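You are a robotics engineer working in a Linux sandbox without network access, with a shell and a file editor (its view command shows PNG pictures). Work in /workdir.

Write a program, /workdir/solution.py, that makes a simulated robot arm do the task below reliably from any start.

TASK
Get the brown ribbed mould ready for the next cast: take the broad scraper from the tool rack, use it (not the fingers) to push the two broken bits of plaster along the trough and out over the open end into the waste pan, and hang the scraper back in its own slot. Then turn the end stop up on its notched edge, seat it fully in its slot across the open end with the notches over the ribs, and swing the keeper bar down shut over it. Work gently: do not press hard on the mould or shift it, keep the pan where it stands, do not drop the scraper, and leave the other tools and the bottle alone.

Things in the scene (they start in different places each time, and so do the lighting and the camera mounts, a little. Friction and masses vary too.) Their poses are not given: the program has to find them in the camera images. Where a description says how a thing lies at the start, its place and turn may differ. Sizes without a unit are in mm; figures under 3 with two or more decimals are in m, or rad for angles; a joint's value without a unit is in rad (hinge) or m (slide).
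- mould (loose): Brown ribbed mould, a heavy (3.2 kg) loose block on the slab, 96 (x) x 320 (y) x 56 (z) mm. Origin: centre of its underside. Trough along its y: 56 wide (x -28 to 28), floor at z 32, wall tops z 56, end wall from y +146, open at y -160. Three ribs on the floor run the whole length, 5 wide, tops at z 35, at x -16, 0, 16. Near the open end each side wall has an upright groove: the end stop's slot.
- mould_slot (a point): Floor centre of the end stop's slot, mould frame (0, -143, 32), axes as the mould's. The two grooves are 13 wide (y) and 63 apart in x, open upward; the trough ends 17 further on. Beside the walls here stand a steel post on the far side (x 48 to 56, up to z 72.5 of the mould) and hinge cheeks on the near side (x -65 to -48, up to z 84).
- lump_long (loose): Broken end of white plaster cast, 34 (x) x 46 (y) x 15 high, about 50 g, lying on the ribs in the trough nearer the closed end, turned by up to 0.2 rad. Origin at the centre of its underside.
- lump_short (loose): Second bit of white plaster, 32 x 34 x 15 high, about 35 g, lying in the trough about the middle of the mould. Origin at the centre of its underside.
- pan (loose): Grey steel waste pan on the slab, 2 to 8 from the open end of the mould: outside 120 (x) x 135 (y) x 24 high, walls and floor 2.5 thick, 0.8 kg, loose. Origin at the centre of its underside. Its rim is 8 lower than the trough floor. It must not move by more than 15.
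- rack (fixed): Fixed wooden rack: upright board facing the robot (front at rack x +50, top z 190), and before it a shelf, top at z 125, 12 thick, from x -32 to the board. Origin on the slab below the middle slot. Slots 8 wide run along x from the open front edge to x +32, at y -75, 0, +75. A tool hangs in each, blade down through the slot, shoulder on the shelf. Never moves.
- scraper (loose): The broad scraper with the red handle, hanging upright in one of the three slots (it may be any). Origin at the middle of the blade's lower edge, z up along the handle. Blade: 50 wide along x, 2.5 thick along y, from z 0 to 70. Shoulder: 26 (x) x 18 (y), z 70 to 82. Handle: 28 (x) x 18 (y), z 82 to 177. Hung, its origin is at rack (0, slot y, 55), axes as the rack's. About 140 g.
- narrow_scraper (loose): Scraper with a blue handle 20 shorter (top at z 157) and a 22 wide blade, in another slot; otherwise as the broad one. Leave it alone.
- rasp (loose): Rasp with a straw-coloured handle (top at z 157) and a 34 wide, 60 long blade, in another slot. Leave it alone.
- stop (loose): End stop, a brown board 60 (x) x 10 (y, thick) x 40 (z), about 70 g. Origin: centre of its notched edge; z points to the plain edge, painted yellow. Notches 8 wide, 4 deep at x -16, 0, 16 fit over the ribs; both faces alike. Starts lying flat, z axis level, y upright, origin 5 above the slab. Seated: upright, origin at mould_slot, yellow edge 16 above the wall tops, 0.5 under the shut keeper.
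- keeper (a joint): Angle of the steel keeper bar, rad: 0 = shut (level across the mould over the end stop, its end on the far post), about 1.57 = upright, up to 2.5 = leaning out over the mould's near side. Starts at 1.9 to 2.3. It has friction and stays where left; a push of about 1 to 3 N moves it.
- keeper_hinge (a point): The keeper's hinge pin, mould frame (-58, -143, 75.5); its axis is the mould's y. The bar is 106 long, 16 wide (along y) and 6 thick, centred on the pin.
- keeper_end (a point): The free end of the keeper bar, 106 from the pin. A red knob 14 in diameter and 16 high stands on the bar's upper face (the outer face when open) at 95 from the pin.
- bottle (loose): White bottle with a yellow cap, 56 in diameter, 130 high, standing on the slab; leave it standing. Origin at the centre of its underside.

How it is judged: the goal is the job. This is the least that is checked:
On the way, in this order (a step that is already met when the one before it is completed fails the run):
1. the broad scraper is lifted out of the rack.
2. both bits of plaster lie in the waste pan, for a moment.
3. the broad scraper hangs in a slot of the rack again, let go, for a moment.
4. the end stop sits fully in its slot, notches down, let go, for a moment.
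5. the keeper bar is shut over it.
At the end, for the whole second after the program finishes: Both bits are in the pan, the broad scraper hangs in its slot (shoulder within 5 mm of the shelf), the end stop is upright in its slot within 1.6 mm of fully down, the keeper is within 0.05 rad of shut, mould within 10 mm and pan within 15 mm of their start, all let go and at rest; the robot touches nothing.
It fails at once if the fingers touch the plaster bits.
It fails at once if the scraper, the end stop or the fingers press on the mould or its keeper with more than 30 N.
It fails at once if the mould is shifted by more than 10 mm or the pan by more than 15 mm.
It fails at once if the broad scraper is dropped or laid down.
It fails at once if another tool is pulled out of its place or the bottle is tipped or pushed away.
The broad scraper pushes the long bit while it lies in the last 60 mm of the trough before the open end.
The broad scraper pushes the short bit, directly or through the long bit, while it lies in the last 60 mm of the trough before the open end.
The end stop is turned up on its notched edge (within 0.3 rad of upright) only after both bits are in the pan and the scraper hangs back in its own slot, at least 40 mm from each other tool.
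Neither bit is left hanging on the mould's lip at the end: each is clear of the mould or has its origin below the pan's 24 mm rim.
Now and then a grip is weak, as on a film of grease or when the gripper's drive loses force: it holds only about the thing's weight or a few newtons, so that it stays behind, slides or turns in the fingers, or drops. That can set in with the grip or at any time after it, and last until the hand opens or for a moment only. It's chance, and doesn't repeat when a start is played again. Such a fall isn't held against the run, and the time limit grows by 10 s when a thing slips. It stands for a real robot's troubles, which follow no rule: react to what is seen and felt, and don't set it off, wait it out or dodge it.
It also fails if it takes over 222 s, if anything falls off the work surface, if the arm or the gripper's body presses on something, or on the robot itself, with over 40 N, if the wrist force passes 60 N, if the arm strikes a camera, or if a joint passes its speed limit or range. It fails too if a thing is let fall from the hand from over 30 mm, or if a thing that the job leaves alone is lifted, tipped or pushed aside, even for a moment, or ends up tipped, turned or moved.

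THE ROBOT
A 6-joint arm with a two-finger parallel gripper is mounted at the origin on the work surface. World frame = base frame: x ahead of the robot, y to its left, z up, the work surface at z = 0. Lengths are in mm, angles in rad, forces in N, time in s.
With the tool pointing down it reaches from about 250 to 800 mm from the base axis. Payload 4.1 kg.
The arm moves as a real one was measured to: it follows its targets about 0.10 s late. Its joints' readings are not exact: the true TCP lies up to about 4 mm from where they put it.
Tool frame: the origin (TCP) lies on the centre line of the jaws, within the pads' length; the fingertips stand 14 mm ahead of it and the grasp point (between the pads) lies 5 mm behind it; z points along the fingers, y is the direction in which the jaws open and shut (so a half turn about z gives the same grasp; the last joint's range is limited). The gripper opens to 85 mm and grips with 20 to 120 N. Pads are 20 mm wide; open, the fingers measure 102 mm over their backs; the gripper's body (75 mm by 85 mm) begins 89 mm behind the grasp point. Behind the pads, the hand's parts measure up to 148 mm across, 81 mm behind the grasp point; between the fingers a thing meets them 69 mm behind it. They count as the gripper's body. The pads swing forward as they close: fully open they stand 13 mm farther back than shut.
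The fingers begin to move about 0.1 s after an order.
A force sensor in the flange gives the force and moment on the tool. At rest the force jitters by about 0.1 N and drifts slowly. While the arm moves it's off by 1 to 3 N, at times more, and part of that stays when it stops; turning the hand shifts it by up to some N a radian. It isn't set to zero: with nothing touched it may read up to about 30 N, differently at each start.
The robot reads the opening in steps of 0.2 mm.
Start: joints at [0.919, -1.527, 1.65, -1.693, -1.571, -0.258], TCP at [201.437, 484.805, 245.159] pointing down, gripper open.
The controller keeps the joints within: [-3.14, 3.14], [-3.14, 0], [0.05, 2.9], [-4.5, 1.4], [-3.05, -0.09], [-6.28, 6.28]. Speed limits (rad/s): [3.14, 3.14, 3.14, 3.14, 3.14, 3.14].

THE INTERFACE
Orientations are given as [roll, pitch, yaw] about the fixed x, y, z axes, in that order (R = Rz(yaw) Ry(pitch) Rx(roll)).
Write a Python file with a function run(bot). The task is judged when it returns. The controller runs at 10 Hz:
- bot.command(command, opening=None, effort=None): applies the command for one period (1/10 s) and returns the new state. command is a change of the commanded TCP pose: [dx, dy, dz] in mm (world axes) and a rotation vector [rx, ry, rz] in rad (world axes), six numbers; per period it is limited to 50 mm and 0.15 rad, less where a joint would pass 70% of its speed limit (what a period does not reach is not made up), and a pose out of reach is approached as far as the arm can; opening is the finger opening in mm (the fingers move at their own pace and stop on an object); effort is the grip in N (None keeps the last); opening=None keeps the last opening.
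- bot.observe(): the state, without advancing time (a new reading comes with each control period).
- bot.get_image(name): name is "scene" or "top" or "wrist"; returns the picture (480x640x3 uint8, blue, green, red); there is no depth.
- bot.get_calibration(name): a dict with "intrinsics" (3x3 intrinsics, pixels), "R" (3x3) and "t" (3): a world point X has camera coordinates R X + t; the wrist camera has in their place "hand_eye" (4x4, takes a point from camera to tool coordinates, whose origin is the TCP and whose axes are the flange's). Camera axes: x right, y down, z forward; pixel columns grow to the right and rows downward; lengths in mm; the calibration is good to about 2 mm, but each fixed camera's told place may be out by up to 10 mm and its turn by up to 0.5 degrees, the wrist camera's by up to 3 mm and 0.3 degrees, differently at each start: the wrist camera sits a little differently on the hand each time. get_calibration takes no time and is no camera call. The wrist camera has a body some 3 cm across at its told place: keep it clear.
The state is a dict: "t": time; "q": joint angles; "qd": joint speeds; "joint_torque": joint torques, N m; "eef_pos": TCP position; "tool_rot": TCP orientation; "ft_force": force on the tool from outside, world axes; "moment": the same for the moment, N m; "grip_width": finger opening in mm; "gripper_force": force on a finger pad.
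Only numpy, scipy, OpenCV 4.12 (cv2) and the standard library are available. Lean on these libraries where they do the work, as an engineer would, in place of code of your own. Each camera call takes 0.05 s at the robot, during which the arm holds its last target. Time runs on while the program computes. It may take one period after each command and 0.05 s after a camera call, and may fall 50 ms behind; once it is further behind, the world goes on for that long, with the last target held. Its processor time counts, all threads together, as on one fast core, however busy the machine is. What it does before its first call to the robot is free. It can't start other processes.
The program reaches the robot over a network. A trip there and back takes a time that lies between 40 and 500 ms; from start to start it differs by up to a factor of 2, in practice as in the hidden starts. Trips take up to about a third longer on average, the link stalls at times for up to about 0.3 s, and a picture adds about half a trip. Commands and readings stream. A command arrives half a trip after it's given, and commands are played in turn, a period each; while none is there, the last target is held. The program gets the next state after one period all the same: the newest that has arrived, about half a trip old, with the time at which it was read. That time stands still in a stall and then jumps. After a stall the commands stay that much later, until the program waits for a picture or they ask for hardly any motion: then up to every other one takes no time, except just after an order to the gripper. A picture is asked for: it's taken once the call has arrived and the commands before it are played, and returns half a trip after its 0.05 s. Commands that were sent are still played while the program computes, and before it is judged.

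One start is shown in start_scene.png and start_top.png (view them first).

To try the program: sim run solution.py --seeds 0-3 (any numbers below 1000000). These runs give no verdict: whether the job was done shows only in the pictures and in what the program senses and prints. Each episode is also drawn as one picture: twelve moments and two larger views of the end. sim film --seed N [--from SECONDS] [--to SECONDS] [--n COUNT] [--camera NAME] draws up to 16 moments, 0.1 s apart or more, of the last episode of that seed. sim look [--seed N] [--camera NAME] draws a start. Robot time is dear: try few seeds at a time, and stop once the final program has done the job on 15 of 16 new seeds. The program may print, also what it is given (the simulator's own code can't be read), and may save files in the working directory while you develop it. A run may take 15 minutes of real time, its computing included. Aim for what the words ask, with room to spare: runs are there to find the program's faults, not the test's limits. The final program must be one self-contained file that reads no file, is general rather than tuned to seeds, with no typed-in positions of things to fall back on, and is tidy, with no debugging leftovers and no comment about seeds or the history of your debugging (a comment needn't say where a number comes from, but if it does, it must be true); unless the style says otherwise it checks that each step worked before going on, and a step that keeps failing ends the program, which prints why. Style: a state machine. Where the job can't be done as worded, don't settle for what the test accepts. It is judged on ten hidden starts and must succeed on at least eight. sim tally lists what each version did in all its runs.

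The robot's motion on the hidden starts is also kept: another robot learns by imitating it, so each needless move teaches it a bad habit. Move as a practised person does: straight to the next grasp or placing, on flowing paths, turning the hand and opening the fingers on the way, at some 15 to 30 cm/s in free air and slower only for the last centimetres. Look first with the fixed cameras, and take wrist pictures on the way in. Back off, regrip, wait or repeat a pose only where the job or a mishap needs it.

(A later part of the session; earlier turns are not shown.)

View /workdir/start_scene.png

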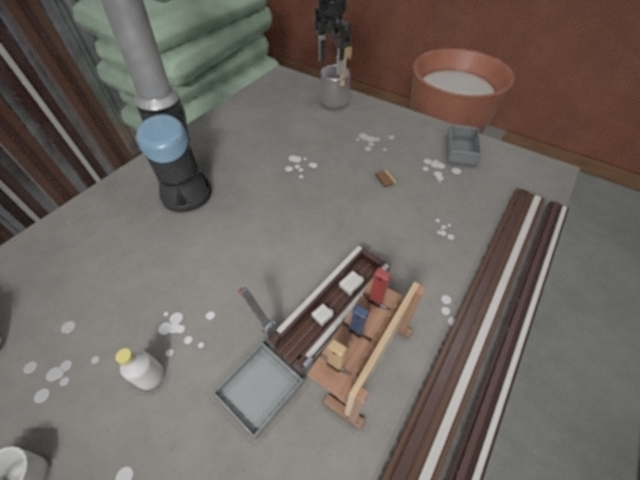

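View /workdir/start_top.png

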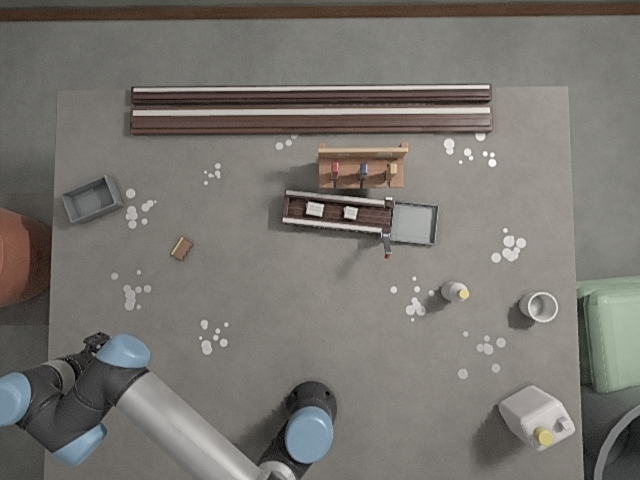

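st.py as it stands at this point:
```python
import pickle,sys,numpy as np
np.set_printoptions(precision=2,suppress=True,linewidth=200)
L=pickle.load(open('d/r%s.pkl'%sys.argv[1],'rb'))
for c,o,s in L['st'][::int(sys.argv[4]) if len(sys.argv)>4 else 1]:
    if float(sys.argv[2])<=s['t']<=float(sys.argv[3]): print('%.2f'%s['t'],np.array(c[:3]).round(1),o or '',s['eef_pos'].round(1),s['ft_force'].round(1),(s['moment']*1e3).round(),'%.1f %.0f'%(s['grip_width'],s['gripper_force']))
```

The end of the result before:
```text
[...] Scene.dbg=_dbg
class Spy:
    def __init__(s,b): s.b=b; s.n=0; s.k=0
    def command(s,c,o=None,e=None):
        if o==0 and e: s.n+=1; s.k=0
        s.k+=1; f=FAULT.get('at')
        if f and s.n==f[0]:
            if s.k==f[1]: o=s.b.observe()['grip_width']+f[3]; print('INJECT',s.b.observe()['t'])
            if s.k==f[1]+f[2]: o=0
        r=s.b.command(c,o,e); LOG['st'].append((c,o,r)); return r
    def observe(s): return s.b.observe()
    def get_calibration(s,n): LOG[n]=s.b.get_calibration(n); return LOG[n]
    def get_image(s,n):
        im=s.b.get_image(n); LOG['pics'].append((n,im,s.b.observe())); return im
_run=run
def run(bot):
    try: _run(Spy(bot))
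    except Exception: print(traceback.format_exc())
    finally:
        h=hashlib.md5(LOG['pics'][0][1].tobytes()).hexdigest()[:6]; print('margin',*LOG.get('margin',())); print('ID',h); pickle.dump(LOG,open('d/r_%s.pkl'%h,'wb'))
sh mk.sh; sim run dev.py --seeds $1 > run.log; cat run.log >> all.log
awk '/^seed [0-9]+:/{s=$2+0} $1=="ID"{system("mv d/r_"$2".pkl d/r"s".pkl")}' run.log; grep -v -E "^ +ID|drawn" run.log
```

```bash
cd /workdir && cat ov.py; python3 - <<'E'
import pickle
L=pickle.load(open('d/r8.pkl','rb'))
for f in L['fits']:
    if f[1]=='scraper': print(f[0],L['pics'][f[0]][2]['t'],f[4].sum(),f[3].sum())
E
```

```text
import pickle,sys,cv2,numpy as np
out=[]
for a in sys.argv[1:]:
    s,_,sel=a.partition(':'); L=pickle.load(open('d/r%s.pkl'%s,'rb'))
    for k in ([int(x)%len(L['pics']) for x in sel.split(',')] if sel else range(2,len(L['pics']))):
        n,im,st=L['pics'][k]; im=im.copy()
        for f in L['fits']:
            if f[0]==k:
                for p,se,ag in zip(*f[2:5]):
                    if se: cv2.circle(im,tuple(np.rint(p*8).astype(int)),6,(0,255,0) if ag else (255,0,255),-1,cv2.LINE_AA,3)
        cv2.putText(im,'%s:%d t=%.1f'%(s,k,st['t']),(5,18),0,.6,(0,255,255),2); out.append(im)
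while len(out)%3: out.append(out[0]*0)
cv2.imwrite('pics/a.png',np.vstack([np.hstack(out[i:i+3]) for i in range(0,len(out),3)]))
2 4.1333 35 36
3 7.7 10 10
9 39.275 34 46
10 58.4417 35 36
11 62.0417 10 10
12 68.0667 5 10
12 68.0667 10 10
13 70.9167 0 10
13 70.9167 10 10
14 73.5 29 36
15 77.1 0 10
15 77.1 10 10
16 80.625 0 10
16 80.625 10 10
17 81.875 0 10
17 81.875 10 10
18 85.4083 0 10
18 85.4083 10 10
19 86.6583 0 10
19 86.6583 10 10
```

```bash
cd /workdir && python3 ov.py 8:11,12,13,14,15,16; python3 st.py 8 60 72 5 | cut -c1-150; grep -n "INJECT" all.log | tail -3; tail -150 all.log | grep -v "fit .* \(mould\|rack\)" | cut -c1-140 | tail -90
```

View /workdir/pics/a.png

```text
60.35 [-3.7 -0.  18.8]  [666.4  11.8 204.3] [-1.8  4.3  9.4] [ 87. 138. -37.] 17.6 28
60.83 [-14.1  20.2  -0. ]  [637.7  10.8 260.5] [-0.8  4.4  9.2] [ 66.  83. -40.] 17.6 28
61.33 [-9.3 12.9 -0. ]  [552.   76.4 261.8] [-1.6  3.3  8.8] [ 92. 152. -41.] 17.6 28
62.30 [  1.    1.2 -10. ]  [498.3 150.7 261.4] [-1.6  4.   8.8] [ 88. 155. -49.] 17.6 28
62.79 [ 0.1  0.2 -6. ]  [503.4 157.2 207.1] [-1.2  3.9  7.4] [126. 123. -43.] 17.6 28
63.29 [  0.1 -11.3  -0.3]  [504.4 158.4 174.2] [-1.7  4.5  8.9] [147. 148. -36.] 17.6 28
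63.80 [ -0.1 -12.9  -0. ]  [504.2 110.9 166.4] [-1.6  4.5  8.4] [103. 103. -58.] 17.6 28
64.29 [ -0.1 -12.9  -0. ]  [504.2  47.5 166.6] [0.7 5.3 8.1] [ 312. -916.  -62.] 17.6 26
64.79 [ -0.1 -12.9  -0. ]  [503.9 -17.2 166.6] [1.6 6.1 8.9] [  365. -1046.   -67.] 17.6 25
65.29 [-0.  -6.5  0. ]  [503.5 -77.5 166.3] [1.7 4.9 8.3] [  325. -1037.   -58.] 17.6 25
65.79 [-0.  -6.5  0. ]  [ 503.3 -111.1  166.3] [1.5 5.7 8.6] [  346. -1044.   -68.] 17.6 25
66.29 [0.1 7.1 0.2]  [ 502.8 -141.7  165.8] [-0.1 17.7  9.8] [5613. -335. -343.] 17.6 29
66.80 [0. 0. 0.]  [ 502.9 -123.1  166.6] [-2.6 -2.6  8.4] [-2684.   578.   111.] 17.6 26
67.29 [0. 0. 0.]  [ 502.9 -122.5  166.7] [-2.3 -4.4  8.3] [-3180.   573.   131.] 17.6 25
67.80 [0. 0. 0.]  [ 502.9 -122.5  166.6] [-2.6 -4.5  8.1] [-3187.   571.   127.] 17.6 25
68.58 [0. 0. 0.]  [ 503.1 -121.3  166.5] [-2.3  4.2  9.3] [114. 175. -41.] 24.0 0
69.08 [ 0.  -0.  18.9]  [ 502.9 -121.2  176. ] [-1.8  4.4  6.8] [ 99. 152. -39.] 17.4 30
69.57 [ 9.7 12.6 -0.4]  [ 504.  -120.5  256. ] [-2.9  3.5  9.6] [-46. 259. -39.] 17.4 30
70.08 [18.5 18.8  0.1]  [559.7 -47.4 265.2] [-1.5  3.9  7.8] [108.  94. -37.] 17.4 30
70.57 [3. 0. 0.]  [650.7   9.4 265.3] [-0.7  4.3  8.5] [ 116. -126.  -48.] 17.4 30
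71.34 [  0.1  -0.  -13.6]  [671.5   9.5 262.6] [-0.6  4.3  9.9] [ 88. -45. -49.] 17.4 30
71.84 [-0.   0.  -2.9]  [671.6   9.4 212.1] [-0.9  3.9  8.7] [ 98. -51. -61.] 17.4 30
1596:    INJECT 11.3667
1622:    INJECT 12.15
1694:    INJECT 11.3667
    locate [-4797. -5165. -4751. -3371.] [ 639.48 -404.61   10.85] [-0.23 -0.97 -0.01]
    pick 28 [  0.   -12.83 144.55  -1.75  -1.75  -0.74] [ 0.24  0.68 -0.69] [ 0.   -0.72 -0.7 ] 16
    Stopped: a pose is out of the arm's reach.
    margin 2.8 4 21.1083
    ID e71ebb
seed 7 drawn, picture: /workdir/pics/film_78_7.png
1 run
seed 8: ran (91.32 s, 2.06 s of it while the program computed)
  peaks (forces smoothed over 0.04 s; joint_speed as a share of its limit): {'wrist_N': 14.08, 'joint_speed': 0.48}
  printed:
    mould [  0.58 508.    16.     0.  ]
    rack [  0.8 668.    0.    0. ]
    keeper red 30.652832 4.9363403
    stop [[  5.55 464.85 340.09   5.74]]
      fit 0.7 hand 30/30 d [0. 0. 0. 0. 0. 0.] sd [0. 0. 0.] res 0.14 J 
      fit 4.1 scraper 35/36 d [ 0.98 -0.12 -0.09 -1.85  5.83  1.48] sd [1.25 1.1  0.3 ] res 0.28 J 
      fit 7.7 scraper 10/10 d [-0.   -0.    0.12  0.05  7.78  0.07] sd [0.3  0.2  0.65] res 0.09 J 
    slip scraper [-0.   -0.    0.12  0.05  7.78  0.07]
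    INJECT 12.15
    12.7 s: the stroke was broken off
    13.2 s: the scraper is not in the fingers
    locate [ -561. -1748.  -604. -1988.] [ 528.33 -346.58   13.62] [-0.89  0.44 -0.1 ]
    pick 18 [-15.26   0.   143.32   0.     2.24  -0.  ] [ 0.44  0.63 -0.64] [ 0.79  0.   -0.62] 16
    GUARD 23.3583 [-1.06 -0.83  3.82]
    25.0 s: the fallen scraper is not gripped
    locate [-3276. -3196. -2308. -3196.] [ 524.78 -355.34   11.74] [-0.05 -1.   -0.07]
    pick 28 [  0.    -9.45 143.99  -1.71  -1.71  -0.79] [ 0.18  0.68 -0.71] [ 0.   -0.76 -0.65] 16
      fit 39.3 scraper 34/46 d [  0.21   1.79  -3.1  -79.95  -9.22 -47.71] sd [0.11 0.49 0.73] res 0.44 J 
    GUARD 50.9667 [-1.55 -0.15  4.86]
      fit 58.4 scraper 35/36 d [ -3.46   1.57  -0.09  -1.83   4.67 -17.64] sd [0.84 0.87 0.29] res 0.21 J 
      fit 62.0 scraper 10/10 d [ 0.   -0.   -0.81  0.01 -1.08 -0.03] sd [0.3  0.2  0.65] res 0.09 J 
    slip scraper [ 0.   -0.   -0.81  0.01 -1.08 -0.03]
    GUARD 66.0917 [-0.38 13.42  1.49]
    67.7 s: the stroke was broken off
      fit 68.1 scraper 5/10 d [ 0.    0.   -0.81  0.18  2.13  0.24] sd [0.3  0.2  7.46] res 0.43 J 
      fit 68.1 scraper 10/10 d [  0.     0.    -3.7    0.22 -54.41   0.33] sd [0.3  0.2  0.66] res 0.22 J 
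    slip scraper [  0.     0.    -3.7    0.22 -54.41   0.33]
    68.1 s: the scraper is slipping
      fit 70.9 scraper 0/10 d [0. 0. 0. 0. 0. 0.] sd [ 0.3   0.2  21.33]  J 
      fit 70.9 scraper 10/10 d [  0.01   0.   -18.49   0.07 -89.36   0.13] sd [0.3  0.2  0.72] res 0.10 J 
    slip scraper [  0.01   0.   -18.49   0.07 -89.36   0.13]
    70.9 s: the scraper is slipping
      fit 73.5 scraper 29/36 d [ 5.52  0.03 -0.06  1.36  1.02  5.28] sd [0.85 0.8  0.3 ] res 0.29 J 
      fit 77.1 scraper 0/10 d [0. 0. 0. 0. 0. 0.] sd [ 0.3   0.2  21.33]  J 
      fit 77.1 scraper 10/10 d [-0.   -0.    4.93  0.14 37.26  0.24] sd [0.3  0.2  0.63] res 0.11 J 
    slip scraper [-0.   -0.    4.93  0.14 37.26  0.24]
    GUARD 78.5333 [-0.7   2.57 10.71]
    80.2 s: the stroke was broken off
      fit 80.6 scraper 0/10 d [0. 0. 0. 0. 0. 0.] sd [ 0.3   0.2  21.33]  J 
      fit 80.6 scraper 10/10 d [-0.   -0.    4.85  0.05 36.1   0.04] sd [0.3  0.2  0.63] res 0.14 J 
    slip scraper [-0.   -0.    4.85  0.05 36.1   0.04]
      fit 81.9 scraper 0/10 d [0. 0. 0. 0. 0. 0.] sd [ 0.3   0.2  21.33]  J 
      fit 81.9 scraper 10/10 d [-0.   -0.    4.88  0.04 36.12  0.04] sd [0.3  0.2  0.63] res 0.05 J 
    slip scraper [-0.   -0.    4.88  0.04 36.12  0.04]
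    GUARD 83.3167 [-0.98  2.82 13.78]
    85.0 s: the stroke was broken off
      fit 85.4 scraper 0/10 d [0. 0. 0. 0. 0. 0.] sd [ 0.3   0.2  21.33]  J 
      fit 85.4 scraper 10/10 d [-0.   -0.    4.83  0.12 36.55  0.18] sd [0.3  0.2  0.63] res 0.09 J 
    slip scraper [-0.   -0.    4.83  0.12 36.55  0.18]
      fit 86.7 scraper 0/10 d [0. 0. 0. 0. 0. 0.] sd [ 0.3   0.2  21.33]  J 
      fit 86.7 scraper 10/10 d [-0.   -0.    4.74  0.09 36.09  0.11] sd [0.3  0.2  0.63] res 0.11 J 
    slip scraper [-0.   -0.    4.74  0.09 36.09  0.11]
    GUARD 88.1167 [-0.19  1.61 12.86]
    89.8 s: the stroke was broken off
    Stopped: 5 times over, the stroke was broken off.
    margin 1.6 4 31.7
    ID 6e3d77
seed 8 drawn, picture: /workdir/pics/film_79_8.png
1 run
seed 7: ran (20.19 s, 1.1 s of it while the program computed)
  peaks (forces smoothed over 0.04 s; joint_speed as a share of its limit): {'wrist_N': 3.62, 'joint_speed': 0.43}
  printed:
    mould [  0.58 560.   -12.    -0.16]
    rack [  0.75 672.    20.     0.  ]
    keeper red 19.376953 2.0652466
    stop [[  2.69 478.6  385.2    5.82]]
      fit 0.6 hand 30/30 d [0. 0. 0. 0. 0. 0.] sd [0. 0. 0.] res 0.11 J 
      fit 3.8 scraper 35/36 d [ 1.16 -0.09 -0.15 -0.15  5.91 -0.49] sd [1.25 1.1  0.3 ] res 0.36 J 
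      fit 7.0 scraper 10/10 d [-0.   -0.   -0.28  0.13  7.22  0.2 ] sd [0.3  0.2  0.66] res 0.21 J 
    slip scraper [-0.   -0.   -0.28  0.13  7.22  0.2 ]
    INJECT 11.3667
    12.4 s: the scraper is not in the fingers
    left 0 0.46
    bits 3428
    locate [-3374. -3457. -3882. -2602.] [ 734.01 -214.49    7.85] [ 0.  1. -0.]
    Stopped: the scraper lies where the hand cannot take it.
    margin 4.0 7 11.7583
    ID e71ebb
seed 7 drawn, picture: /workdir/pics/film_80_7.png
1 run
```

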